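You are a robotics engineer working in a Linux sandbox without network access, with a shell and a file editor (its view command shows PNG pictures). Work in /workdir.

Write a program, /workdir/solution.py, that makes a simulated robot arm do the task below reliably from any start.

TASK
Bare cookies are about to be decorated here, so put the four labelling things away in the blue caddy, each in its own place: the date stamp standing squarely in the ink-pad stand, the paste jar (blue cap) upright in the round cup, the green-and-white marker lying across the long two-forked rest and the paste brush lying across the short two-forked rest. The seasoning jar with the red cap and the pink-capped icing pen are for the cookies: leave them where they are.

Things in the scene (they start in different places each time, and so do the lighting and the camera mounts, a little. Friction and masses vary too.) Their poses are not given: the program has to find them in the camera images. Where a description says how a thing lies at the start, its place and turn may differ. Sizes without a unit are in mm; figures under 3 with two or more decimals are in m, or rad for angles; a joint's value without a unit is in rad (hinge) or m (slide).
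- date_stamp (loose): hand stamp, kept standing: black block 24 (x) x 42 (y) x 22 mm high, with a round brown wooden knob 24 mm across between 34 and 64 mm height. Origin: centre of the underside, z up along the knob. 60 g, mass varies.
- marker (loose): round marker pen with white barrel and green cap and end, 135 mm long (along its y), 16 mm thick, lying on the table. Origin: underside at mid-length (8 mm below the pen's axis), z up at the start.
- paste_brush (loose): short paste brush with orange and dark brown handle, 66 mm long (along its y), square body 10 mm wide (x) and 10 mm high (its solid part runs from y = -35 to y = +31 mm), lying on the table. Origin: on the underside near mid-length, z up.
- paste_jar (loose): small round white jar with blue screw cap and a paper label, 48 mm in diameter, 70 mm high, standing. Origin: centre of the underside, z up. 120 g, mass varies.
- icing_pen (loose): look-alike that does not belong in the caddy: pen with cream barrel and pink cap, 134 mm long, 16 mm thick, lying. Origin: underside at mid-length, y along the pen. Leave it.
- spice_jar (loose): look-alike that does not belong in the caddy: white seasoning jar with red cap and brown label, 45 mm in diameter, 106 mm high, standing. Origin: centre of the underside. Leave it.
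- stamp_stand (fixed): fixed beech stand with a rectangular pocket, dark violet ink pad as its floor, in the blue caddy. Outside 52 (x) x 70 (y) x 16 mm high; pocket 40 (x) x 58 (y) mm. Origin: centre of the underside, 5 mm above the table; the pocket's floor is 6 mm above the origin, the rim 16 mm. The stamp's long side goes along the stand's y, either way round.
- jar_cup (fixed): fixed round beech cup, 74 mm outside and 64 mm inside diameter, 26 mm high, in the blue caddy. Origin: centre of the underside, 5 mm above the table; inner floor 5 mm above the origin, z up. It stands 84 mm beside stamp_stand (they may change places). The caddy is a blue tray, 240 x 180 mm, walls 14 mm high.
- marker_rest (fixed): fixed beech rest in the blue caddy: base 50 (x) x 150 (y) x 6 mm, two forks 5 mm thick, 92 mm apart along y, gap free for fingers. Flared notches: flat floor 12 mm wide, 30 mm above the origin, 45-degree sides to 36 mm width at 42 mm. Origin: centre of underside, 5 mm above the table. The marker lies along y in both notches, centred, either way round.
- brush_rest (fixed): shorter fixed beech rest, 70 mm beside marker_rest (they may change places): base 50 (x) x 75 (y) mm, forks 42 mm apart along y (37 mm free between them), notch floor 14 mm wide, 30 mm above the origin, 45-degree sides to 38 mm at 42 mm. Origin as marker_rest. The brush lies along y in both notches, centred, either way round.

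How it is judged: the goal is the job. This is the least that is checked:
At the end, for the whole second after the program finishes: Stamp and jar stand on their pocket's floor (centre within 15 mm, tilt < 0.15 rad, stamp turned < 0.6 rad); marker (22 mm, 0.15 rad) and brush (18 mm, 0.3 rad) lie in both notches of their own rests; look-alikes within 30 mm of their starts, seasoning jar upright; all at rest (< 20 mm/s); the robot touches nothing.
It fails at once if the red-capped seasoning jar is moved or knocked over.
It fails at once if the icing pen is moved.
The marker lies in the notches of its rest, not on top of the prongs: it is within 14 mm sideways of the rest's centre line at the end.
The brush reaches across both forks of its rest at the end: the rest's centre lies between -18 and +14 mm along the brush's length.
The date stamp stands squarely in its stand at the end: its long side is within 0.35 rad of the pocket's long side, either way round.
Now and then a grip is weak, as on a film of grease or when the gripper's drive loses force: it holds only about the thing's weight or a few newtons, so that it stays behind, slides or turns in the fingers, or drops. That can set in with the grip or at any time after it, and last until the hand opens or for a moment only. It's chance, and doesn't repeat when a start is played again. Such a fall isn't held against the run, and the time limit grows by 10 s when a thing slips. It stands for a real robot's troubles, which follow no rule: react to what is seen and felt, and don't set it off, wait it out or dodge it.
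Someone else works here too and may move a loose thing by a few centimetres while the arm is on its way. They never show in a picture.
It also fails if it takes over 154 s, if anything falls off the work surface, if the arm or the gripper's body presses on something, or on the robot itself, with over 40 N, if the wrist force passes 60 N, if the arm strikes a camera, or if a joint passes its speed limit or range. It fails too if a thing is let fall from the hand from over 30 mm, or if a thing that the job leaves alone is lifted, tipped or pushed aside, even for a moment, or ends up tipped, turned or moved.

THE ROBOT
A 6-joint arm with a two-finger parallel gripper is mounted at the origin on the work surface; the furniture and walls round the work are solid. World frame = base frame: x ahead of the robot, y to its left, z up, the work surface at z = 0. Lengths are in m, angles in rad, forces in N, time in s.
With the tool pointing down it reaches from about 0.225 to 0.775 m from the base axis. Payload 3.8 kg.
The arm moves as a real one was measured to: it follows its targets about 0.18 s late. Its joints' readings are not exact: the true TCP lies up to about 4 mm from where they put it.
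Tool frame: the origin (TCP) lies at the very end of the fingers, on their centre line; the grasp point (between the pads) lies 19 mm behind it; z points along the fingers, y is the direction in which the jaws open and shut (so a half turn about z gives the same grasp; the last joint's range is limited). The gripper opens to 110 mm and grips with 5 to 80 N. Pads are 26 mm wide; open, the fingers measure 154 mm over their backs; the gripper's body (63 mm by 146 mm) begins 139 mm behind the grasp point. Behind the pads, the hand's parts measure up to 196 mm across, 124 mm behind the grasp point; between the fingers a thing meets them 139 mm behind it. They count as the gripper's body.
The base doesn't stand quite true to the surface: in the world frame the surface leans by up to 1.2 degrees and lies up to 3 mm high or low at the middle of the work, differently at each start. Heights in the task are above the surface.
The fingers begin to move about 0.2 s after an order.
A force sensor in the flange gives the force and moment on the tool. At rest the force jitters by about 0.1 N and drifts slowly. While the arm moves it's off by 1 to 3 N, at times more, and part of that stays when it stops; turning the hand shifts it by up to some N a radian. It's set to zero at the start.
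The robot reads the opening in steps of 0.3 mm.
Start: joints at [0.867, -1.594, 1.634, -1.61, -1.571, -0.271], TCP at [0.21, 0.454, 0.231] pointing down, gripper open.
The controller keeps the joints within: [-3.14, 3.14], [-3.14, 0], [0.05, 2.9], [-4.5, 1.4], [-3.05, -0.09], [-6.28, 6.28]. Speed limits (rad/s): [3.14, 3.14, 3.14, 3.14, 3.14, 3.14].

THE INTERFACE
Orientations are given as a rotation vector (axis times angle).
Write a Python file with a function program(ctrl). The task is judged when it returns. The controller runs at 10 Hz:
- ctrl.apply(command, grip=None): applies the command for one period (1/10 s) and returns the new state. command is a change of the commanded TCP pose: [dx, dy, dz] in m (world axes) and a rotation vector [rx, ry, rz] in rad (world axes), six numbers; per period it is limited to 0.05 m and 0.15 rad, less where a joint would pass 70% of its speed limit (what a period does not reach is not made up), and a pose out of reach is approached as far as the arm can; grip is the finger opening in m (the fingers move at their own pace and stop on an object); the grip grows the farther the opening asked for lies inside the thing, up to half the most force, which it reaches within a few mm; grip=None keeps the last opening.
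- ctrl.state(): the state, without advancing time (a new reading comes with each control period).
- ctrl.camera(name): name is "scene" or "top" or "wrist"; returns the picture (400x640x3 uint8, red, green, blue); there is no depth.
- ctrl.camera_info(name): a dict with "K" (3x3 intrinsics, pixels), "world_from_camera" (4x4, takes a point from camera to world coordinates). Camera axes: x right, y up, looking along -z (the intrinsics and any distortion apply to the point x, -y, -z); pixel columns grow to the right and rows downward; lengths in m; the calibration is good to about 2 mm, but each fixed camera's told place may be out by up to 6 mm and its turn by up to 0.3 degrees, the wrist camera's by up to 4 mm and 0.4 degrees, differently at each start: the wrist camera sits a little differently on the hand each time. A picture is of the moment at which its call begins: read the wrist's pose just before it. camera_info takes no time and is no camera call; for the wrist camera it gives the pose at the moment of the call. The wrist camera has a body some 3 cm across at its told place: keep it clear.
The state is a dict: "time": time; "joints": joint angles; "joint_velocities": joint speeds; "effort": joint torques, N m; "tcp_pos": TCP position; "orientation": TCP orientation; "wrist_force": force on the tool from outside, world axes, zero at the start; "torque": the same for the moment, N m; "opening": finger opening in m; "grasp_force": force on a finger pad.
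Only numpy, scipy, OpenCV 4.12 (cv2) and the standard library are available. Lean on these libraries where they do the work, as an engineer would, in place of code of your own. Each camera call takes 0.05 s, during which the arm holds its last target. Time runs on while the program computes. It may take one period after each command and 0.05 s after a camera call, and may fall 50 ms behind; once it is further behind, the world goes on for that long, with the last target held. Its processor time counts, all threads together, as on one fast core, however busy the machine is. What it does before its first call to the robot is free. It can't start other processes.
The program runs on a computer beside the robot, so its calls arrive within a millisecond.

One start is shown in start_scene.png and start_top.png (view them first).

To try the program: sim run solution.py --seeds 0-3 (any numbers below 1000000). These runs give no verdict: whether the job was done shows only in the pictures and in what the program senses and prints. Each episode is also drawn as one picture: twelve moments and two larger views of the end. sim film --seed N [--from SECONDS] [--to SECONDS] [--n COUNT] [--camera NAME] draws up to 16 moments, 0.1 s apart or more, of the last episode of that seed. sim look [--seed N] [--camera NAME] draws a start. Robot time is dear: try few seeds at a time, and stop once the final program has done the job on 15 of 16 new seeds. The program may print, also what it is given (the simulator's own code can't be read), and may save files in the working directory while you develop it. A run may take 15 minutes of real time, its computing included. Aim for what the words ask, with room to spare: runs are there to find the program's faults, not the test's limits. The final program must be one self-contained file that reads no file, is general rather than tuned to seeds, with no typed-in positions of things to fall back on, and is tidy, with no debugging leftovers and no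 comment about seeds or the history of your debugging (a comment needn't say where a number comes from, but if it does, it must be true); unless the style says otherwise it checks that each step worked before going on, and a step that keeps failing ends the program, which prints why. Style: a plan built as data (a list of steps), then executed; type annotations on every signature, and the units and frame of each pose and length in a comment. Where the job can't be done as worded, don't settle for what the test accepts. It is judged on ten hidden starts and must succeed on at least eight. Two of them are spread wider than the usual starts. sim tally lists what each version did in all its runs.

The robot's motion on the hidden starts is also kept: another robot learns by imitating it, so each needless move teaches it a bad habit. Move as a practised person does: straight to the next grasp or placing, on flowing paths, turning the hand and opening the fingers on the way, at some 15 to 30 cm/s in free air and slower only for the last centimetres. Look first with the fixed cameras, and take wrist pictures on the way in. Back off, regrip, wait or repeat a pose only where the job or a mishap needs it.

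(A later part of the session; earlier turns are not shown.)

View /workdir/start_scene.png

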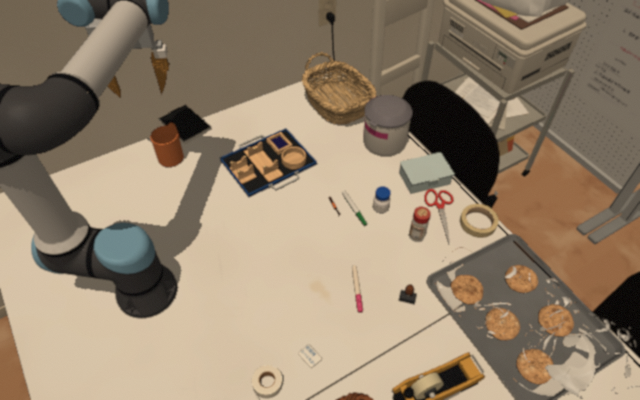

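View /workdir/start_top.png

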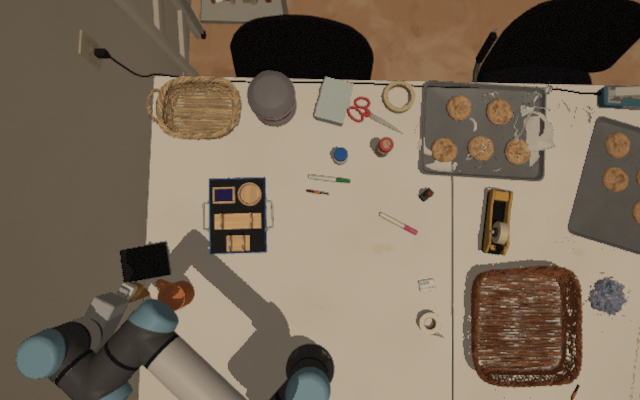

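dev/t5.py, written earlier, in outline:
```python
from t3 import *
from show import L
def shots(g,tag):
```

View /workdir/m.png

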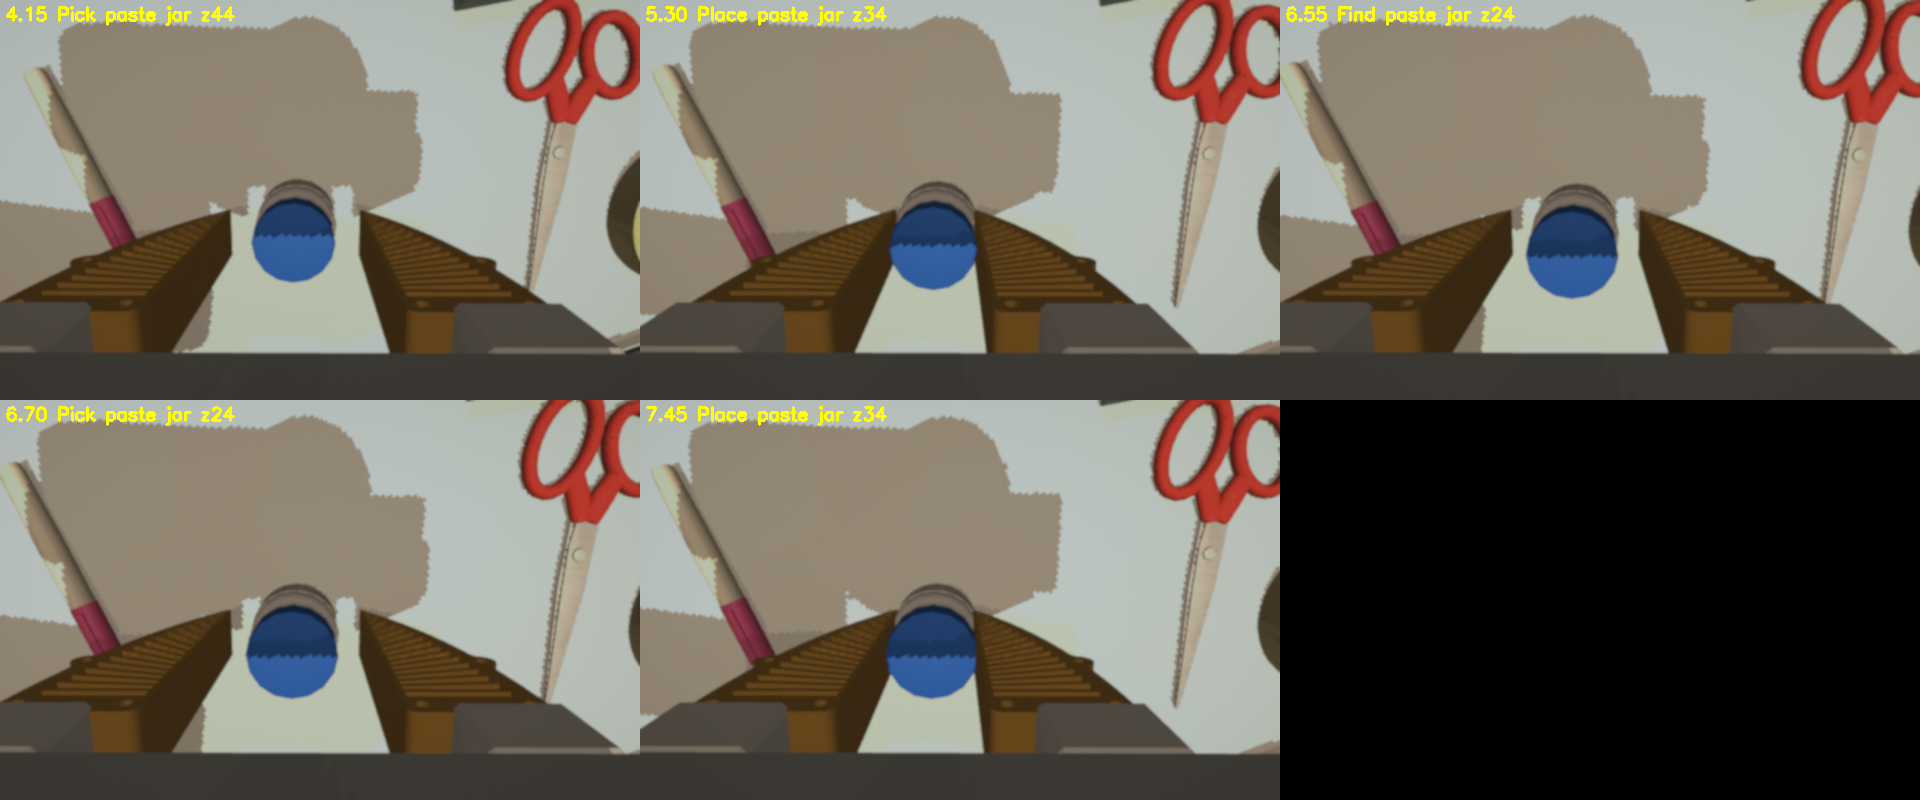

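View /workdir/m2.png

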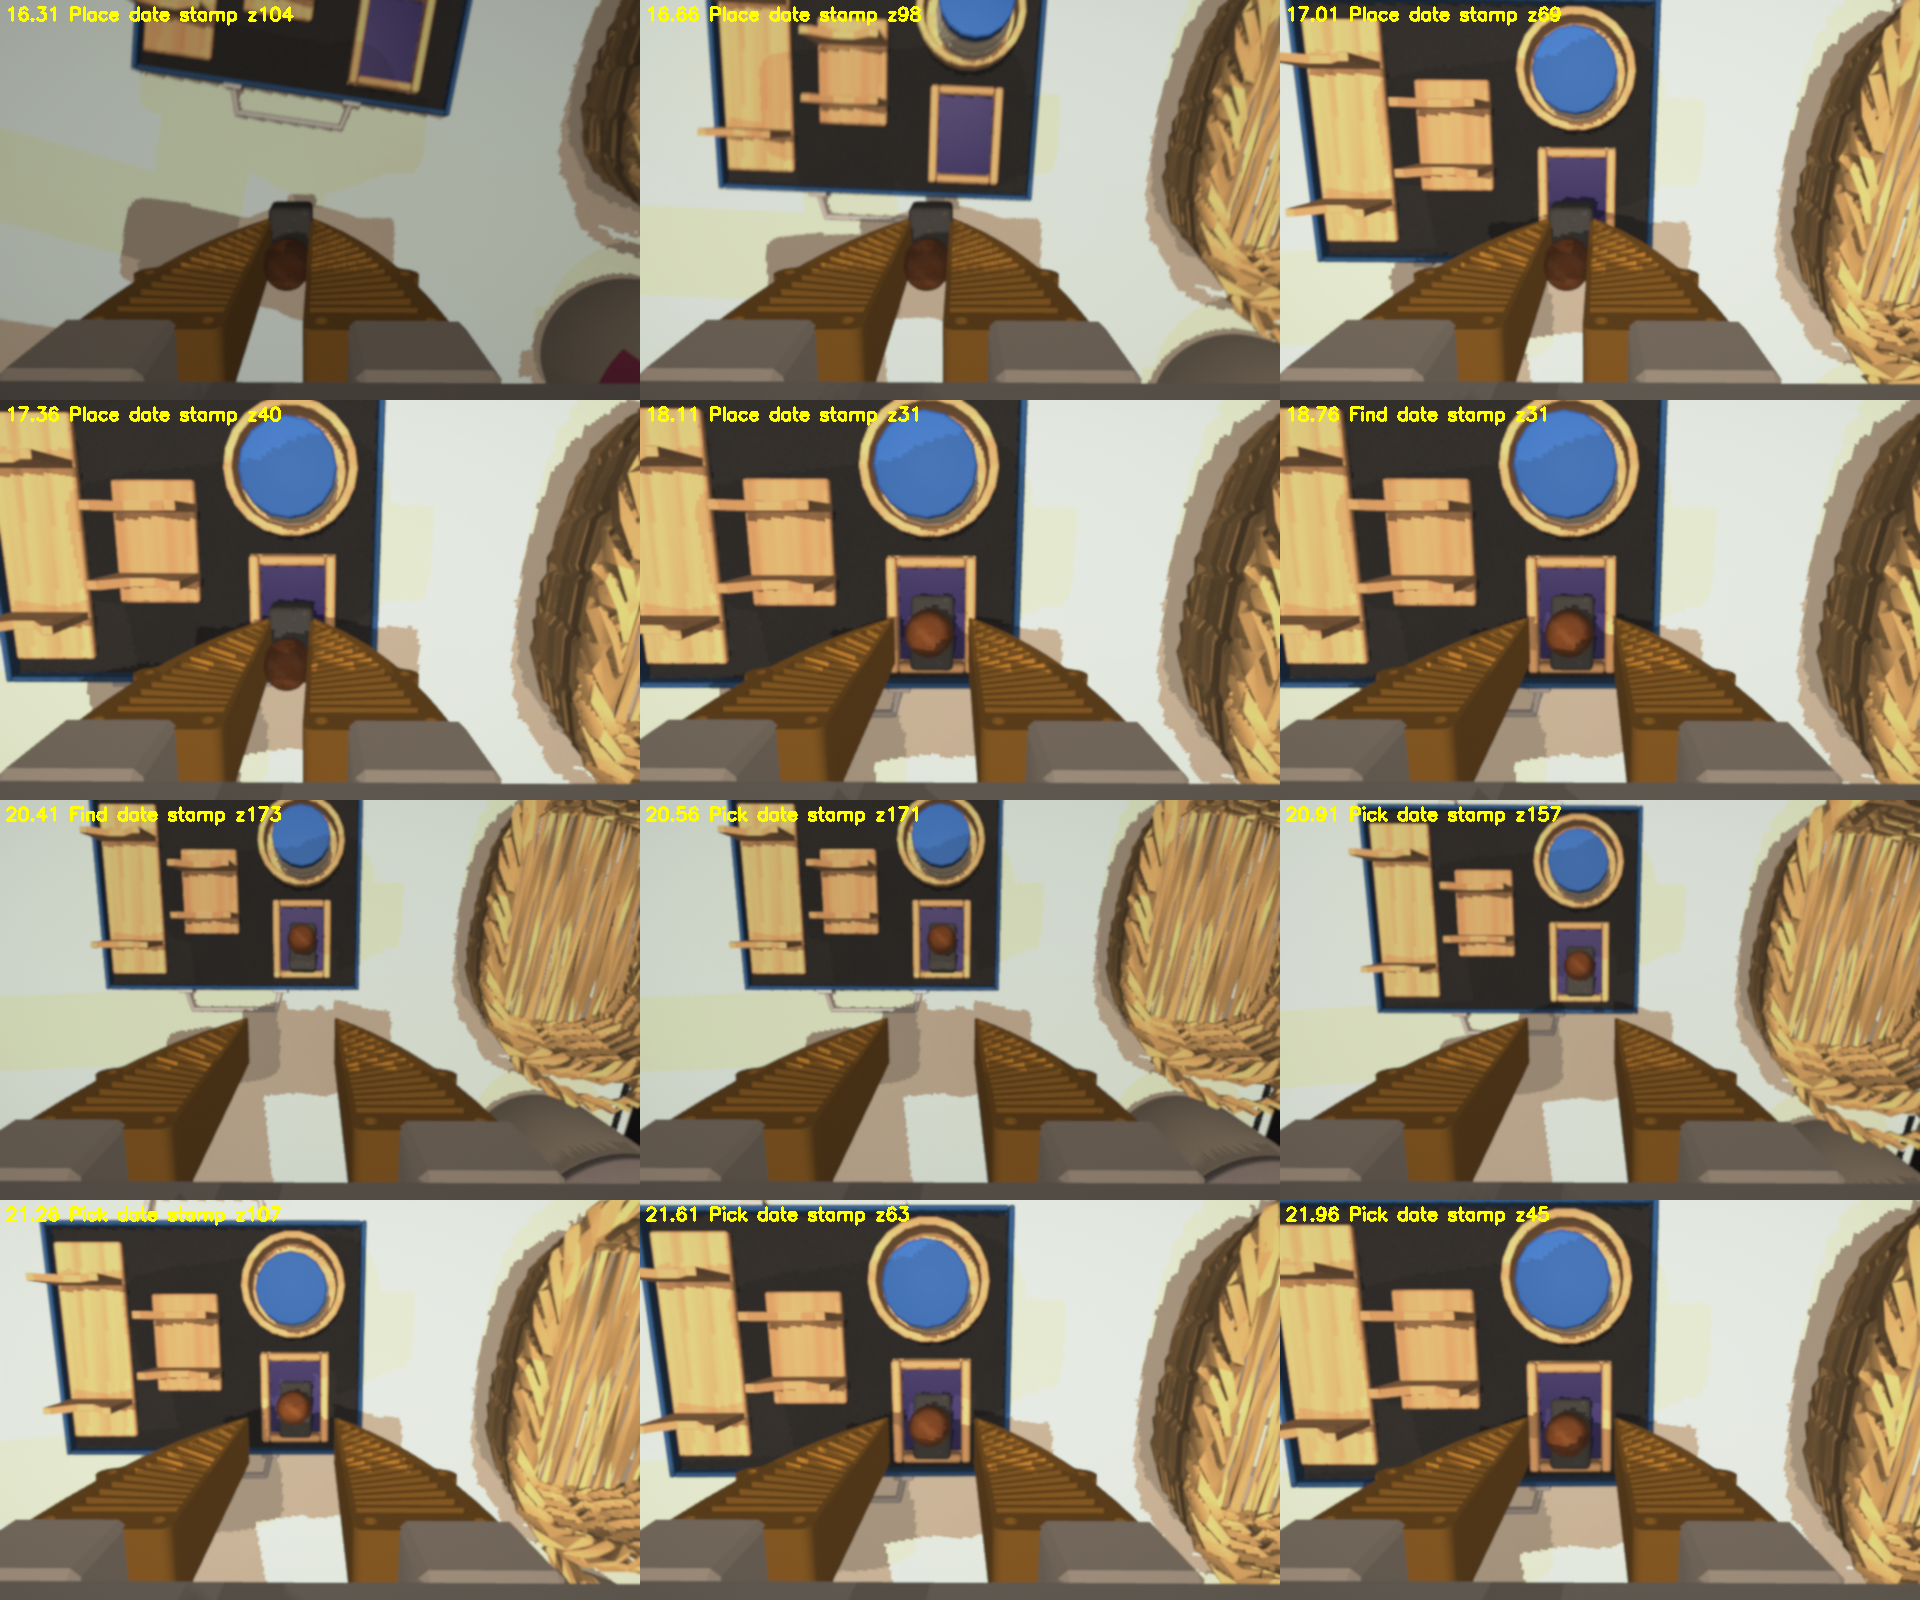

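```bash
cd /workdir/dev; cat > t10.py <<'E'
from t5 import *
I=[]
for n in sys.argv[1:]:
    g=L(n); m=LAYOUTS[g['events'][0][7]].model; cad=g['events'][-1][5]; top=g['events'][0][5]; print(n,cad*1e3,top*1e3)
    for tag in ('Pick paste jar','Place paste jar','Place date stamp'):
        k=0
        for sh,s,im in shots(g,tag):
            if sh.view_of(m,cad)<.3: continue
            a=fit(sh,m,roughly(top,turn=.03)); b=fit(sh,m,roughly(cad,.002,.002,.02))
            print(tag,'%.2f'%s['time'],'view %.2f'%a.in_view,(a.estimate.pose-cad)*1e3,'%.2f'%a.agreement,(b.estimate.pose-cad)*1e3,'%.2f'%b.agreement)
            if k==0 or (k==2 and 'stamp' in tag):
                c=sh.pixels(cad[:3]); I.append(cv2.resize(draw(sh,im,m,b.estimate.pose,c,190),None,fx=1.2,fy=1.2))
            k+=1
I+=[I[0]*0]*(-len(I)%4)
save('../m.png',np.vstack([np.hstack(I[i:i+4]) for i in range(0,len(I),4)]))
E
python3 t10.py b_8257 b_9764
```

View /workdir/m.png

```text
b_8257 [490.2 344.6  -4.7 132.7] [491.6 344.6   0.8 142.2]
Pick paste jar 0.61 view 0.60 [ 4.  -4.9  1.9 -1.2] 0.93 [ 3.2  3.6  0.5 -4.7] 0.51
Place paste jar 6.71 view 0.61 [1.6 2.1 0.1 2.7] 0.94 [1.5 2.1 0.1 2.6] 0.94
Place paste jar 7.06 view 0.88 [0.9 1.7 0.1 1.7] 0.91 [0.9 1.7 0.1 1.7] 0.90
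Place paste jar 7.41 view 0.65 [0.4 1.5 0.4 0.5] 0.82 [0.4 1.5 0.3 0.5] 0.82
Place paste jar 7.76 view 0.43 [-0.1  0.8  1.   1.3] 0.71 [-0.1  0.8  1.   1.2] 0.71
Place paste jar 8.11 view 0.39 [-0.3  0.9  1.   1.2] 0.79 [-0.3  1.   0.9  1.2] 0.79
Place paste jar 8.96 view 0.41 [-0.4  1.1  1.   1.5] 0.76 [-0.4  1.1  0.9  1.3] 0.76
Place date stamp 16.31 view 0.36 [ 1.6  2.  -0.2  2.8] 1.00 [ 1.6  2.  -0.3  2.9] 1.00
Place date stamp 16.66 view 0.76 [ 0.9  1.9 -0.   2.9] 0.97 [ 0.9  1.9 -0.1  2.9] 0.97
Place date stamp 17.01 view 0.82 [0.2 1.2 0.1 1.2] 0.92 [0.2 1.2 0.1 1.1] 0.92
Place date stamp 17.36 view 0.68 [-0.   1.3  0.5  2.4] 0.89 [-0.   1.3  0.5  2.4] 0.88
Place date stamp 18.11 view 0.65 [-0.   1.4  0.7  2.9] 0.93 [-0.   1.4  0.6  2.9] 0.94
Place date stamp 22.91 view 0.71 [0.  1.2 1.3 1.7] 0.89 [0.  1.2 1.3 1.7] 0.89
Place date stamp 23.26 view 0.89 [0.2 0.9 0.6 0.5] 0.93 [0.2 0.9 0.6 0.5] 0.94
Place date stamp 23.61 view 0.78 [0.2 1.  0.4 1.3] 0.93 [0.2 1.  0.4 1.2] 0.93
Place date stamp 23.96 view 0.66 [0.1 1.2 0.6 2.5] 0.90 [0.1 1.2 0.6 2.6] 0.90
Place date stamp 24.61 view 0.68 [0.  1.4 0.7 2.6] 0.91 [0.  1.4 0.7 2.5] 0.90
b_9764 [ 541.   290.5    1.2 6162.1] [ 542.8  293.     0.9 6172.1]
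Pick paste jar 1.10 view 0.62 [ 4.3 -3.8  0.8  2.4] 0.95 [ 4.2 -3.8  0.8  2.3] 0.94
Place paste jar 8.80 view 0.46 [ 1.3  2.6 -1.5 -1.8] 0.93 [ 1.4  2.6 -1.3 -1.6] 0.93
Place paste jar 9.15 view 0.88 [ 0.7  2.2 -0.3  5.3] 0.93 [ 0.7  2.2 -0.3  5.1] 0.93
Place paste jar 9.50 view 0.70 [ 0.   2.1 -0.   2.1] 0.79 [ 0.   2.1 -0.   2. ] 0.79
Place paste jar 9.85 view 0.42 [-0.6  2.   0.4  2.6] 0.78 [-0.6  2.   0.4  2.7] 0.77
Place paste jar 10.20 view 0.36 [-0.7  2.1  0.8  2.3] 0.78 [-0.8  2.1  0.8  2.4] 0.78
Place paste jar 11.15 view 0.35 [-0.9  2.3  1.   1.8] 0.78 [-0.9  2.3  0.9  2.1] 0.79
Place date stamp 18.75 view 0.77 [ 0.4  2.1 -0.7  4.8] 0.92 [ 0.4  2.1 -0.6  4.7] 0.91
Place date stamp 19.10 view 0.83 [-0.1  2.3 -0.1  3.3] 0.92 [-0.1  2.3 -0.2  3.3] 0.92
Place date stamp 19.45 view 0.67 [-0.2  2.5 -0.2  4. ] 0.94 [-0.2  2.5 -0.2  4. ] 0.94
Place date stamp 20.30 view 0.59 [-0.3  2.5  0.3  3.4] 0.96 [-0.3  2.5  0.3  3.3] 0.97
```

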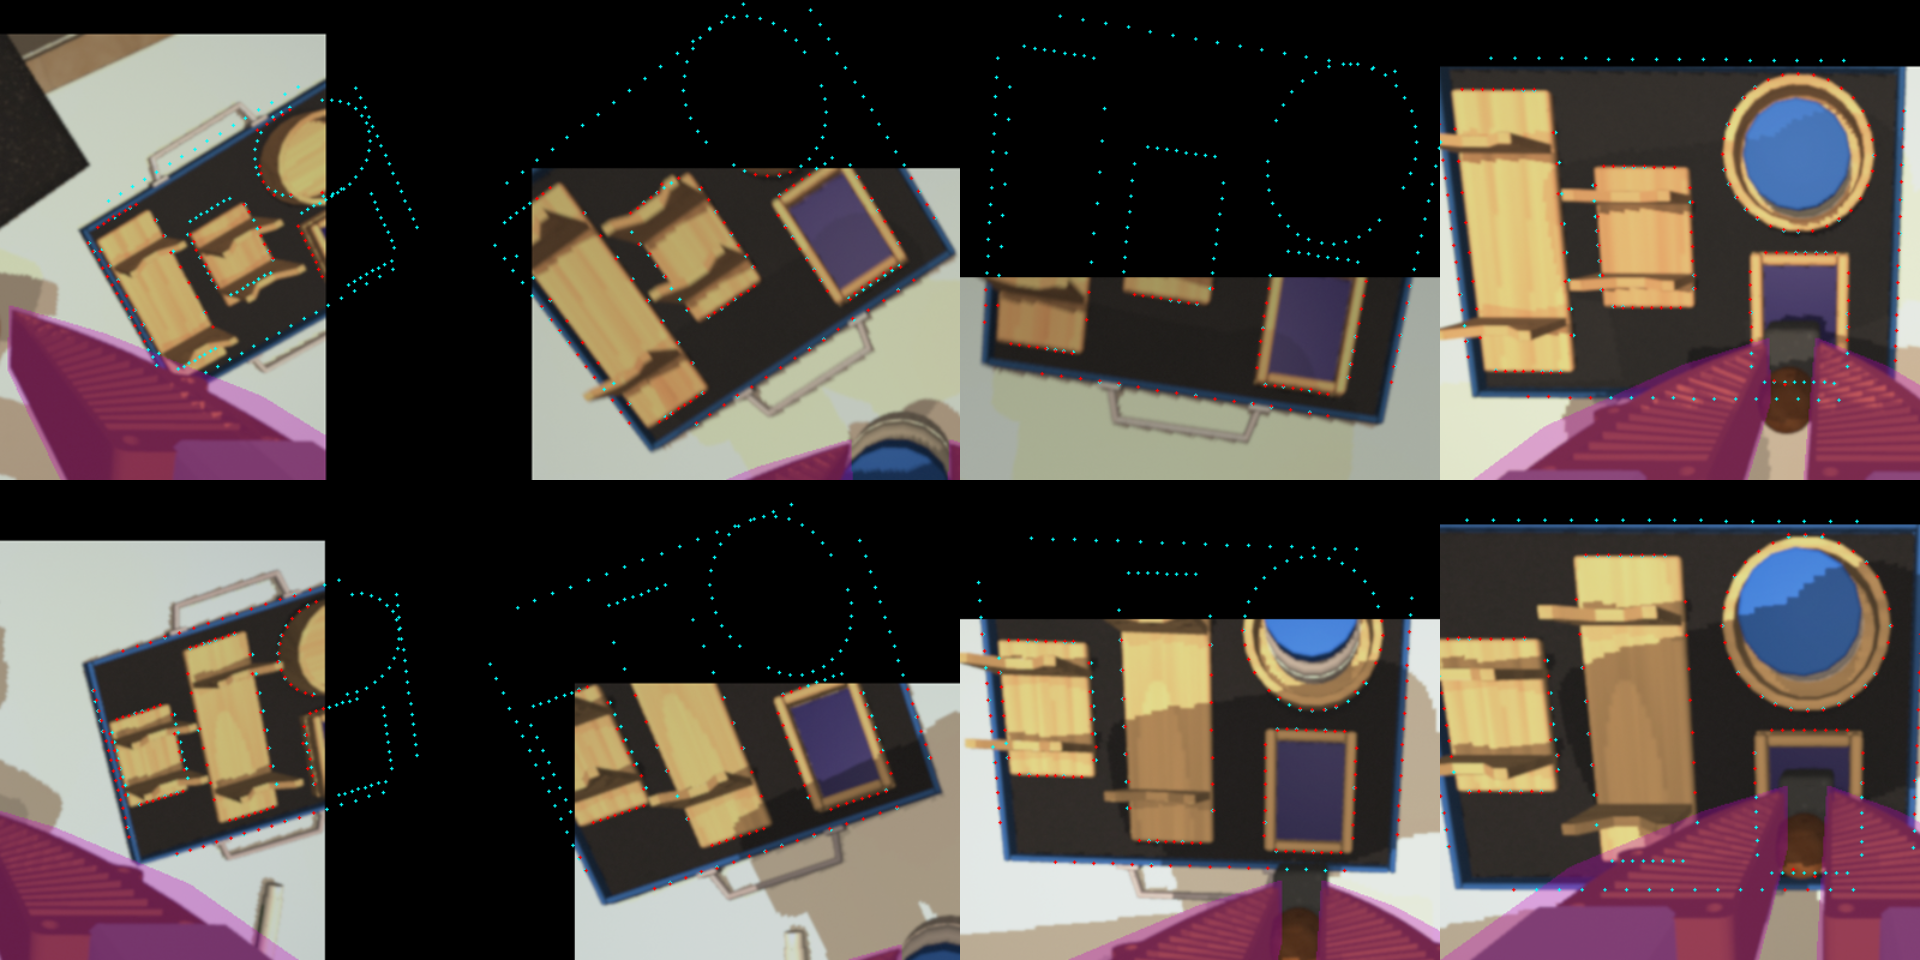

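```bash
cd /workdir/dev; cat > t11.py <<'E'
from t5 import *
for n in sys.argv[1:]:
    g=L(n); m=LAYOUTS[g['events'][0][7]].model; cad=g['events'][-1][5]; top=g['events'][0][5]; print(n,cad*1e3,'top',(top-cad)*1e3)
    for tag in dict.fromkeys(e[0] for e in g['events']):
        for sh,s,im in shots(g,tag):
            if sh.view_of(m,cad)<.3 or ('Place' in tag and abs(s['joint_velocities'][0])>.01): continue
            a=fit(sh,m,roughly(cad,.006,.003,.02))
            if a.agreement>.7: print('  %-18s'%tag,'%.2f'%s['time'],'view %.2f'%a.in_view,(a.estimate.pose-cad)*1e3,'%.2f'%a.agreement,'px',sh.pixels(cad[:3]).round(),'qd',s['joint_velocities']*10, 'psi %.2f'%(s['joints'][0]-s['joints'][5]))
E
python3 t11.py b_8257 b_9764 b_8355 b_6011 a_2552
```

```text
b_8257 [490.2 344.6  -4.7 132.7] top [1.4 0.1 5.6 9.4]
  Survey             0.10 view 0.60 [ 4.  -4.8  1.8 -0.7] 0.93 px [574. 164.] qd [-0. -0.  0. -0.  0.  0.] psi 1.14
  Pick paste jar     0.61 view 0.60 [ 4.1 -5.   1.7 -1.2] 0.93 px [572. 163.] qd [-1.  -0.7  0.8 -0.1  0.  -1. ] psi 1.14
  Place paste jar    8.11 view 0.39 [-0.3  0.9  0.9  1.1] 0.80 px [244. 304.] qd [ 0.   0.5  0.8 -1.3  0.   0. ] psi 1.14
  Place paste jar    8.96 view 0.41 [-0.4  1.1  0.9  1.4] 0.76 px [239. 316.] qd [-0. -0. -0. -0.  0.  0.] psi 1.14
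  Pick date stamp    20.56 view 0.88 [1.1 0.7 0.4 3.3] 0.95 px [229.  93.] qd [ 0.1  0.1  0.2 -0.3 -0.   0.2] psi 1.71
  Pick date stamp    20.91 view 1.00 [ 0.8  1.1 -0.2  2.1] 0.98 px [225. 115.] qd [ 1.9  1.5  0.6 -2.1  0.   1.9] psi 1.71
  Pick date stamp    21.26 view 0.95 [ 0.4  0.9 -0.4  1. ] 0.98 px [211. 143.] qd [ 0.2  1.4  3.2 -4.5 -0.   0.4] psi 1.70
  Pick date stamp    21.61 view 0.92 [0.1 1.1 0.3 0.9] 0.93 px [195. 149.] qd [-0.   0.8  1.2 -1.9  0.   0. ] psi 1.70
  Pick date stamp    21.96 view 0.74 [0.  1.3 0.6 2. ] 0.93 px [187. 151.] qd [ 0.   0.3  0.5 -0.8 -0.   0. ] psi 1.70
  Place date stamp   17.36 view 0.68 [-0.   1.3  0.5  2.4] 0.90 px [188. 144.] qd [ 0.   0.6  0.8 -1.3  0.   0. ] psi 1.71
  Place date stamp   18.11 view 0.65 [-0.   1.4  0.6  2.9] 0.94 px [184. 145.] qd [-0.  -0.   0.   0.1 -0.  -0. ] psi 1.71
  Place date stamp   22.91 view 0.71 [0.  1.2 1.3 1.7] 0.89 px [189. 151.] qd [ 0.  -1.  -1.4  2.4  0.  -0. ] psi 1.70
  Place date stamp   23.61 view 0.78 [0.2 1.  0.4 1.2] 0.93 px [195. 143.] qd [-0.   0.9  1.4 -2.2 -0.  -0.1] psi 1.71
  Place date stamp   23.96 view 0.66 [0.1 1.2 0.6 2.5] 0.90 px [188. 144.] qd [-0.   0.2  0.4 -0.6  0.  -0. ] psi 1.71
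  Place date stamp   24.61 view 0.68 [0.  1.4 0.7 2.5] 0.90 px [186. 146.] qd [-0.  0.  0.  0. -0. -0.] psi 1.71
  Find date stamp    18.76 view 0.65 [0.  1.4 0.6 2.8] 0.94 px [184. 145.] qd [-0.  0.  0. -0. -0.  0.] psi 1.71
  Find date stamp    20.41 view 0.89 [1.2 0.5 0.3 2.7] 0.96 px [229.  93.] qd [-0.   0.   0.4 -0.5  0.   0. ] psi 1.71
  Place marker       32.16 view 0.80 [ 0.6 -0.9  0.2 -1.3] 0.82 px [421. 206.] qd [ 0.   0.7  0.9 -1.6  0.   0. ] psi 1.71
  Place marker       33.11 view 0.77 [ 0.6 -0.9  0.6 -1.2] 0.79 px [426. 211.] qd [-0. -0.  0.  0.  0.  0.] psi 1.71
  Place paste brush  41.46 view 0.67 [-0.1  0.   0.6 -0.1] 0.87 px [321. 222.] qd [ 0. -0.  0.  0.  0.  0.] psi 1.70
  Withdraw           42.41 view 0.74 [ 0.5 -0.4  0.1  0.2] 0.90 px [320. 198.] qd [-0.  -0.1 -0.4  0.6  0.   0. ] psi 1.70
b_9764 [ 541.   290.5    1.2 6162.1] top [ 1.8  2.5 -0.3 10. ]
  Survey             0.10 view 0.38 [ 7.1 -6.2 -1.5  5. ] 0.76 px [636. 186.] qd [ 0. -0.  0.  0.  0.  0.] psi 1.14
  Pick paste jar     1.10 view 0.62 [ 4.3 -3.8  0.8  2.4] 0.95 px [573. 142.] qd [-6.2 -2.3  2.8 -0.5  0.  -6.1] psi 1.14
  Place paste jar    10.20 view 0.36 [-0.7  2.1  0.8  2.2] 0.78 px [233. 291.] qd [ 0.   0.5  1.1 -1.6  0.   0. ] psi 1.14
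  Place paste jar    11.15 view 0.35 [-0.9  2.2  1.   1.5] 0.79 px [227. 303.] qd [ 0.  0. -0. -0.  0. -0.] psi 1.14
  Place date stamp   19.45 view 0.67 [-0.2  2.5 -0.2  4. ] 0.94 px [195. 155.] qd [ 0.   0.6  0.8 -1.3 -0.   0.1] psi 1.45
  Place date stamp   20.30 view 0.59 [-0.3  2.5  0.3  3.4] 0.96 px [187. 158.] qd [ 0. -0. -0. -0.  0. -0.] psi 1.45
  Pick marker        21.55 view 0.56 [ 1.   1.1 -1.3  1.5] 0.97 px [251.  20.] qd [-4.  -4.1  6.9 -2.8 -0.   0.7] psi 1.29
  Place marker       26.35 view 0.67 [-0.4  1.  -0.   1.2] 0.93 px [324. 212.] qd [ 0.1  0.6  0.9 -1.4  0.   0. ] psi 1.45
  Place marker       27.20 view 0.65 [-0.4  1.2  0.2  1. ] 0.86 px [325. 218.] qd [-0.  0.  0. -0.  0.  0.] psi 1.45
  Place paste brush  35.50 view 0.76 [ 0.   0.   0.  -0.2] 0.81 px [423. 210.] qd [ 0.   0.6  0.8 -1.5  0.   0. ] psi 1.45
  Place paste brush  36.35 view 0.69 [-0.2  0.1  0.4  0.4] 0.77 px [430. 216.] qd [0. 0. 0. 0. 0. 0.] psi 1.45
  Withdraw           37.30 view 0.79 [ 0.4 -0.4  0.2  0.9] 0.88 px [402. 193.] qd [ 0.  -0.1 -0.4  0.6 -0.   0. ] psi 1.45
b_8355 [490.1 270.4  -0.1 -70.1] top [ 1.6  2.8  1.2 15.8]
  Survey             0.10 view 0.32 [ 3.9 -4.1 -0.6  7.7] 0.93 px [598. 223.] qd [ 0.  0. -0. -0.  0.  0.] psi 1.14
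  Pick paste jar     0.89 view 0.59 [ 3.1 -3.   0.8  5.1] 0.97 px [566. 209.] qd [-4.9 -1.6  2.3 -0.6 -0.  -4.9] psi 1.14
  Place paste jar    7.29 view 0.73 [-0.1  3.   1.  -5.3] 0.89 px [188. 198.] qd [-0.   0.6  0.9 -1.4 -0.   0. ] psi 1.14
  Place paste jar    8.14 view 0.68 [-0.2  3.3  0.5 -5. ] 0.88 px [180. 203.] qd [ 0. -0. -0.  0.  0. -0.] psi 1.14
  Place date stamp   16.94 view 0.83 [-1.   2.3  1.  -1.4] 0.97 px [402. 155.] qd [ 0.   0.5  0.8 -1.3 -0.  -0. ] psi -1.64
  Place date stamp   17.79 view 0.73 [-1.1  2.3  0.9 -1.5] 0.98 px [406. 156.] qd [-0. -0. -0. -0. -0.  0.] psi -1.64
  Place marker       26.69 view 0.67 [-0.6  1.1  0.2 -0.5] 0.85 px [273. 215.] qd [-0.   0.7  0.9 -1.6  0.   0. ] psi -1.64
  Place marker       27.54 view 0.66 [-0.5  1.2  0.9 -1.1] 0.84 px [270. 222.] qd [-0. -0. -0. -0. -0.  0.] psi -1.64
  Place paste brush  34.34 view 0.58 [ 0.   0.   0.4 -0.6] 0.83 px [173. 217.] qd [-0.   0.7  1.  -1.8 -0.  -0.1] psi -1.64
  Place paste brush  35.19 view 0.51 [ 0.2  0.1  2.3 -1.7] 0.87 px [163. 224.] qd [ 0.  0. -0. -0.  0.  0.] psi -1.64
  Withdraw           36.14 view 0.76 [ 0.5 -0.3 -0.1 -1.4] 0.85 px [201. 198.] qd [ 0.  -0.1 -0.4  0.6  0.  -0. ] psi -1.64
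b_6011 [ 501.8  307.6    3.4 6134.5] top [ 2.8  3.7 -2.  18.5]
  Survey             0.10 view 0.43 [ 5.3 -6.1 -0.9 -7.2] 0.89 px [598. 189.] qd [ 0. -0.  0. -0.  0. -0.] psi 1.14
  Pick paste jar     0.84 view 0.66 [ 3.5 -4.8  0.1 -3.7] 0.96 px [571. 167.] qd [-4.9 -2.9  3.3 -0.4 -0.  -4.9] psi 1.14
  Place paste jar    8.54 view 0.39 [-0.9  1.  -0.2  1.1] 0.80 px [225. 298.] qd [ 0.   0.4  0.7 -1.1 -0.  -0. ] psi 1.14
  Place paste jar    9.39 view 0.42 [-0.8  1.1  0.3  0.9] 0.78 px [221. 307.] qd [-0. -0. -0.  0.  0. -0.] psi 1.14
  Pick date stamp    10.94 view 0.83 [ 1.  -0.8 -1.   2.5] 0.92 px [408.  76.] qd [ -3.5  -4.7   6.7  -1.9  -0.  -10.6] psi 1.85
  Pick date stamp    11.29 view 0.62 [ 1.2 -0.7 -1.6  2.3] 0.89 px [475.  56.] qd [ 0.   1.2  3.9 -5.   0.   1.5] psi 1.90
  Pick date stamp    11.64 view 0.47 [ 0.7 -0.4 -1.5  2.5] 0.84 px [506.  39.] qd [ 0.1  1.5  1.7 -3.1 -0.   0.5] psi 1.87
  Pick date stamp    11.99 view 0.36 [ 0.7 -0.5  3.1  4.1] 0.79 px [523.  32.] qd [ 0.1  0.6  0.6 -1.3 -0.   0.1] psi 1.87
  Place date stamp   13.04 view 0.36 [ 0.8 -0.4  3.3  4.5] 0.80 px [523.  33.] qd [-0.  -1.7 -1.6  3.4  0.  -0. ] psi 1.87
  Place date stamp   14.44 view 0.85 [-0.1  1.4 -1.2  2.7] 0.91 px [198. 155.] qd [ 0.1  1.2  1.3 -2.4  0.   0.3] psi 1.43
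  Place date stamp   14.79 view 0.69 [-0.3  1.4 -0.1  1.3] 0.90 px [188. 161.] qd [ 0.   0.4  0.6 -1.1 -0.   0. ] psi 1.42
  Place date stamp   15.54 view 0.62 [-0.4  1.5  0.1  2.4] 0.94 px [182. 163.] qd [ 0. -0. -0. -0.  0.  0.] psi 1.42
  Place marker       24.94 view 0.77 [ 0.1 -0.9  0.8 -0.2] 0.85 px [421. 215.] qd [ 0.   0.7  0.9 -1.5 -0.   0.1] psi 1.42
  Place marker       25.79 view 0.74 [ 0.1 -0.8  0.9 -0.6] 0.83 px [428. 221.] qd [-0.  0.  0. -0. -0.  0.] psi 1.42
  Place paste brush  33.64 view 0.66 [ 0.  0.  0. -0.] 0.89 px [321. 217.] qd [ 0.   0.6  0.9 -1.4 -0.   0. ] psi 1.42
  Place paste brush  34.49 view 0.66 [-0.   0.1  0.3 -0.7] 0.87 px [322. 223.] qd [ 0. -0.  0. -0. -0. -0.] psi 1.42
  Withdraw           35.44 view 0.74 [ 0.4 -0.4 -0.2 -0.6] 0.92 px [320. 198.] qd [ 0.  -0.1 -0.4  0.6 -0.   0. ] psi 1.42
a_2552 [455.3 253.3  -5.4  35.7] top [ 1.1 -2.1  5.7 12.9]
  Survey             0.10 view 0.38 [  2.   -3.4   3.1 -14.2] 0.88 px [568. 246.] qd [-0. -0. -0.  0.  0. -0.] psi 1.14
  Pick paste jar     2.22 view 0.79 [ 0.3  1.3  0.7 -1.7] 0.97 px [226. 229.] qd [-3.4  3.7 -3.4 -0.3 -0.  -0.2] psi 0.77
  Pick paste jar     2.57 view 0.54 [0.1 2.1 0.5 2.2] 1.00 px [147. 263.] qd [-2.6  4.1 -4.2  0.1 -0.  -0.3] psi 0.68
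  Place paste jar    6.57 view 0.35 [-0.4  1.7  0.4 -0.4] 0.84 px [294. 314.] qd [ 0.   0.7  1.1 -1.7  0.   0.1] psi 0.61
  Place paste jar    7.62 view 0.39 [-0.4  1.9  1.2 -4.2] 0.86 px [293. 325.] qd [-0.  -0.  -0.   0.1 -0.  -0. ] psi 0.61
  Pick date stamp    8.87 view 0.64 [ 0.6  1.   1.3 -2. ] 0.93 px [219. 259.] qd [-3.4 -1.2  1.5 -0.3  0.   7.5] psi 0.14
  Pick date stamp    9.22 view 0.52 [ 0.9  0.9  1.1 -3.6] 0.92 px [207. 289.] qd [-1.8 -1.2  1.8 -0.7  0.  11.2] psi -0.24
  Place date stamp   13.32 view 0.46 [ 0.4  1.6 -1.1 -5.6] 0.80 px [398. 285.] qd [-0.   0.4  0.5 -0.9 -0.   0. ] psi -1.52
  Place date stamp   13.97 view 0.47 [ 0.5  1.7 -0.9 -4.8] 0.79 px [401. 290.] qd [-0.  0. -0. -0. -0.  0.] psi -1.52
  Place marker       23.92 view 0.51 [ 0.  -0.9  1.2 -2.8] 0.87 px [163. 223.] qd [-0.  0.  0.  0.  0.  0.] psi -1.54
  Place paste brush  32.27 view 0.66 [ 0.3 -0.1  0.5 -2.7] 0.90 px [272. 218.] qd [ 0.1  1.   1.1 -2.1 -0.  -0. ] psi -1.54
  Place paste brush  33.22 view 0.65 [ 0.4 -0.1  0.7 -2.9] 0.90 px [271. 221.] qd [-0.  -0.  -0.   0.1  0.  -0. ] psi -1.54
  Withdraw           34.17 view 0.74 [ 0.6 -0.6  0.2 -1.4] 0.95 px [282. 196.] qd [-0.  -0.2 -0.4  0.6  0.   0. ] psi -1.54
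```

```bash
cd /workdir/dev; cat > t12.py <<'E'
from t5 import *
np.set_printoptions(precision=1)
def redness(rgb): return 1.5*excess(rgb,0,1)
def tint(rgb): return excess(rgb,0,2)
I=[]
for c,rad in ((warmth,11),(redness,12),(tint,12)):
  m=replace(STAMP_MODEL,edges=STAMP_MODEL.edges[:4]+(round_edge(c,0,0,51,rad,4),)); print(c.__name__)
  for n in sys.argv[1:]:
    g=L(n)
    for e in g['events']:
        if 'stamp' not in e[0] or 'Find' in e[0]: continue
        sh,s,im=[x for x in shots(g,e[0]) if x[1]['time']<=e[2]+.01][-1]
        p0=e[4]['date stamp']
        r=fit(sh,m,roughly(p0,.004,.002,.05)); p=r.estimate.pose
        f=find_edges(sh,m.edges,p,3); mis=np.where(f.weights>0,f.misfit(sh,p),np.nan); sp=np.cumsum([len(x.top) for x in m.edges])[:-1]
        print('  ',n,e[0][:5],'%.2f'%r.agreement,np.array([np.mean(abs(x)<2) for x in np.split(mis,sp)]),np.array([-np.nanmedian(x) for x in np.split(mis,sp)]),(p-p0)*1e3)
        if c is redness and 'Place' in e[0]: I.append(draw(sh,im,m,p,sh.pixels(p[:3]+(0,0,.03)),70))
I+=[I[0]*0]*(-len(I)%4)
save('../m.png',np.vstack([np.hstack(I[i:i+4]) for i in range(0,len(I),4)]))
E
python3 t12.py a_2962 a_2552 a_8223 b_9764 b_8355 b_6011 b_8257 2>/dev/null
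```

View /workdir/m.png

View /workdir/pics/film_32_8.png

```text
warmth
   a_2962 Pick  0.81 [1.  1.  0.6 0.4 0.8] [-0.6 -0.1 -0.1  0.   0.6] [ 0.2  0.4  1.8 -5.8]
   a_2962 Place 0.81 [0.9 1.  0.6 0.1 1. ] [ 0.6 -0.2  0.2 -0.1  0.4] [ 0.9  1.6  4.4 -9.9]
   a_2552 Pick  0.86 [0.6 0.4 1.  1.  1. ] [ 0.1  1.7 -1.6 -0.   0.6] [ 0.2 -0.5  2.8 -7. ]
   a_2552 Place 0.70 [0.6 0.2 1.  1.  0.8] [ 0.2  1.  -0.5 -0.2  1.1] [-0.5 -0.9 -1.7  8.2]
   a_8223 Pick  0.75 [1.  1.  0.8 0.4 0.7] [-0.9  0.1  0.   1.   0.5] [-0.3  0.3  2.9 -8.6]
   a_8223 Place 0.67 [1.  1.  0.6 0.  0.7] [-0.1 -0.7  0.4 -0.5  0.8] [ 0.5  0.4 -0.1 -2.2]
   b_9764 Pick  0.84 [1.  1.  0.6 0.4 0.9] [-0.6  0.1 -0.1  0.   0.2] [-0.2  0.3  2.1 -0. ]
   b_9764 Place 0.84 [1.  1.  0.6 0.2 1. ] [-0.6 -0.1  0.2 -2.4  0.7] [0.2 0.5 3.4 2.1]
   b_8355 Pick  0.75 [1.  1.  0.6 0.2 0.8] [-0.2 -0.1 -0.   1.1  0.9] [ 0.5 -0.2  2.8 -5.2]
   b_8355 Place 0.75 [1.  1.  0.6 0.2 0.8] [ 0.4 -0.4 -0.1  0.4  0.3] [-0.1 -0.3  1.9  3.1]
   b_6011 Pick  0.88 [1.  1.  0.6 0.4 1. ] [-0.3 -0.1 -0.3  0.6  0.4] [0.  0.3 1.9 3.1]
   b_6011 Place 0.70 [1.  1.  0.6 0.1 0.7] [ 0.3 -0.3  0.1 -0.5  0.6] [ 0.3  0.6  3.4 -0.8]
   b_8257 Pick  0.78 [1.  1.  0.6 0.2 0.8] [-1.2  0.1  0.1  0.1  0.4] [-0.4  0.4  2.9 -8. ]
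   b_8257 Place 0.55 [1.  1.  0.6 1.  0.2] [ 0.2 -0.7  1.  -0.2  1.9] [ -0.    4.1  -2.5 -20.3]
   b_8257 Pick  0.45 [0.6 1.  0.6 0.  0.3] [-1.4 -0.   0.1 -3.3  0.7] [ -0.5   0.7   0.2 -26.7]
   b_8257 Place 0.56 [0.8 1.  0.6 1.  0.3] [-0.3  0.1  0.2  0.  -0.1] [ 0.1 -0.   0.2  1.5]
redness
   a_2962 Pick  0.77 [1.  1.  0.6 0.2 0.8] [ 0.1  0.7  0.1 -0.2 -0.7] [ -0.5  -0.4  -0.5 -18.1]
   a_2962 Place 0.83 [0.8 1.  0.6 0.1 1. ] [ 0.9  0.8  0.3 -0.2 -0.5] [ 0.5  0.5  1.9 -6.9]
   a_2552 Pick  0.73 [0.6 0.1 1.  1.  0.8] [-0.3  2.3 -0.3  0.4 -0.4] [  0.1   0.8  -1.1 -18.6]
   a_2552 Place 0.78 [0.6 0.1 1.  1.  0.9] [ 0.1 -0.2 -0.3  0.2 -0.3] [-0.4 -0.4 -2.5  3.5]
   a_8223 Pick  0.70 [1.  1.  0.8 0.2 0.7] [-0.   0.5 -0.1  1.8 -0.6] [  0.2  -0.6  -0.8 -13.1]
   a_8223 Place 0.83 [1.  1.  0.6 0.  1. ] [ 0.2  0.1  0.7  2.5 -0.3] [ 0.2 -0.7 -3.5  5.4]
   b_9764 Pick  0.77 [1.  1.  0.6 0.4 0.8] [ 0.2  1.1 -0.1  0.2 -1.1] [ 0.4 -0.8 -1.3 -2.4]
   b_9764 Place 0.86 [1.  1.  0.6 0.2 1. ] [ 0.1  0.9  0.3 -2.3 -0.9] [-0.3 -0.7 -0.5  2. ]
   b_8355 Pick  0.86 [1.  1.  0.6 0.2 1. ] [ 0.1  0.1  0.2  2.  -0.3] [-0.2  0.1 -0.2 -0.7]
   b_8355 Place 0.83 [1.  1.  0.6 0.2 1. ] [ 0.9  0.7  0.2  0.3 -0.8] [  0.3   0.9  -1.  -15.9]
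   b_6011 Pick  0.84 [1.  1.  0.8 0.4 0.9] [ 0.   0.6 -0.1  0.6 -1. ] [ 0.1 -0.7 -0.7  4. ]
   b_6011 Place 0.81 [1.  1.  0.8 0.1 0.9] [ 0.4  0.4  0.3 -0.5 -0.8] [ 0.1 -0.2  1.5  2.8]
   b_8257 Pick  0.77 [1.  1.  0.6 0.5 0.8] [-0.3  0.8 -0.2 -0.2 -0.3] [  0.2  -0.6   0.1 -15.4]
   b_8257 Place 0.42 [1.  0.  0.6 1.  0.3] [ 0.1  nan  0.6  0.3 -0.8] [  0.5   1.3   1.5 -13.4]
   b_8257 Pick  0.41 [0.9 1.  0.5 0.  0.3] [ 0.1  0.1 -0.3 -3.5 -0.8] [-1.   0.7  0.4 -0.7]
   b_8257 Place 0.55 [0.9 1.  0.6 1.  0.2] [-0.1  0.2  0.   0.3 -1.1] [-0.1 -0.3 -0.7 -8.9]
tint
   a_2962 Pick  0.77 [1.  1.  0.6 0.2 0.8] [ 0.1  0.8  0.1 -0.  -0.8] [ -0.6  -0.5  -0.9 -21.5]
   a_2962 Place 0.80 [0.9 1.  0.6 0.1 0.9] [ 0.7  0.9  0.6  1.7 -0.7] [ 0.6  0.4  1.4 -6.5]
   a_2552 Pick  0.72 [0.6 0.1 1.  1.  0.8] [-0.3  2.3 -0.2  0.4 -0.5] [  0.1   0.9  -1.3 -17.6]
   a_2552 Place 0.78 [0.6 0.1 1.  1.  0.9] [ 0.1 -0.1 -0.2  0.2 -0.5] [-0.4 -0.4 -2.7  3.4]
   a_8223 Pick  0.69 [1.  1.  0.8 0.2 0.6] [ 0.   0.5 -0.2  1.8 -0.7] [  0.2  -0.6  -0.8 -12.9]
   a_8223 Place 0.81 [1.  1.  0.5 0.  1. ] [ 0.1  0.2  0.8  2.5 -0.5] [ 0.2 -0.8 -3.7  4.9]
   b_9764 Pick  0.77 [1.  1.  0.6 0.2 0.8] [ 0.2  0.9 -0.1  0.2 -1.1] [ 0.3 -0.7 -1.2 -6.6]
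   b_9764 Place 0.78 [1.  1.  0.6 0.4 0.8] [ 0.3  0.8  0.4 -2.  -1. ] [-0.3 -0.6 -0.5 -6.6]
   b_8355 Pick  0.84 [1.  1.  0.6 0.2 1. ] [ 0.1  0.2  0.2  2.  -0.5] [-0.3  0.1 -0.5 -0.4]
   b_8355 Place 0.80 [1.  1.  0.6 0.2 0.9] [ 0.6  0.4  0.2  0.4 -1.1] [ 0.1  0.7 -0.7  7.4]
   b_6011 Pick  0.84 [1.  1.  0.8 0.4 0.9] [ 0.   0.8  0.   0.6 -1.1] [ 0.1 -0.9 -1.2  5.7]
   b_6011 Place 0.73 [1.  1.  0.6 0.1 0.8] [ 0.2  0.5  0.5 -1.  -1. ] [ 0.2 -0.3  1.4  4.1]
   b_8257 Pick  0.72 [1.  1.  0.6 0.4 0.7] [-0.2  0.7 -0.4 -0.8 -0.3] [  0.1  -0.7  -0.1 -13.2]
   b_8257 Place 0.59 [1.  1.  0.6 1.  0.3] [ 0.1 -0.6  0.6 -0.8  0.4] [ -0.1   4.3  -1.  -25.8]
   b_8257 Pick  0.58 [0.9 1.  0.6 0.9 0.3] [ 0.  -0.7  0.5 -1.7  0.3] [ -0.9   0.5  -3.  -20.4]
   b_8257 Place 0.59 [0.9 1.  0.6 1.  0.3] [-0.5 -0.1  0.6  0.4 -0.9] [ 0.2 -0.  -0.4  1.9]
```

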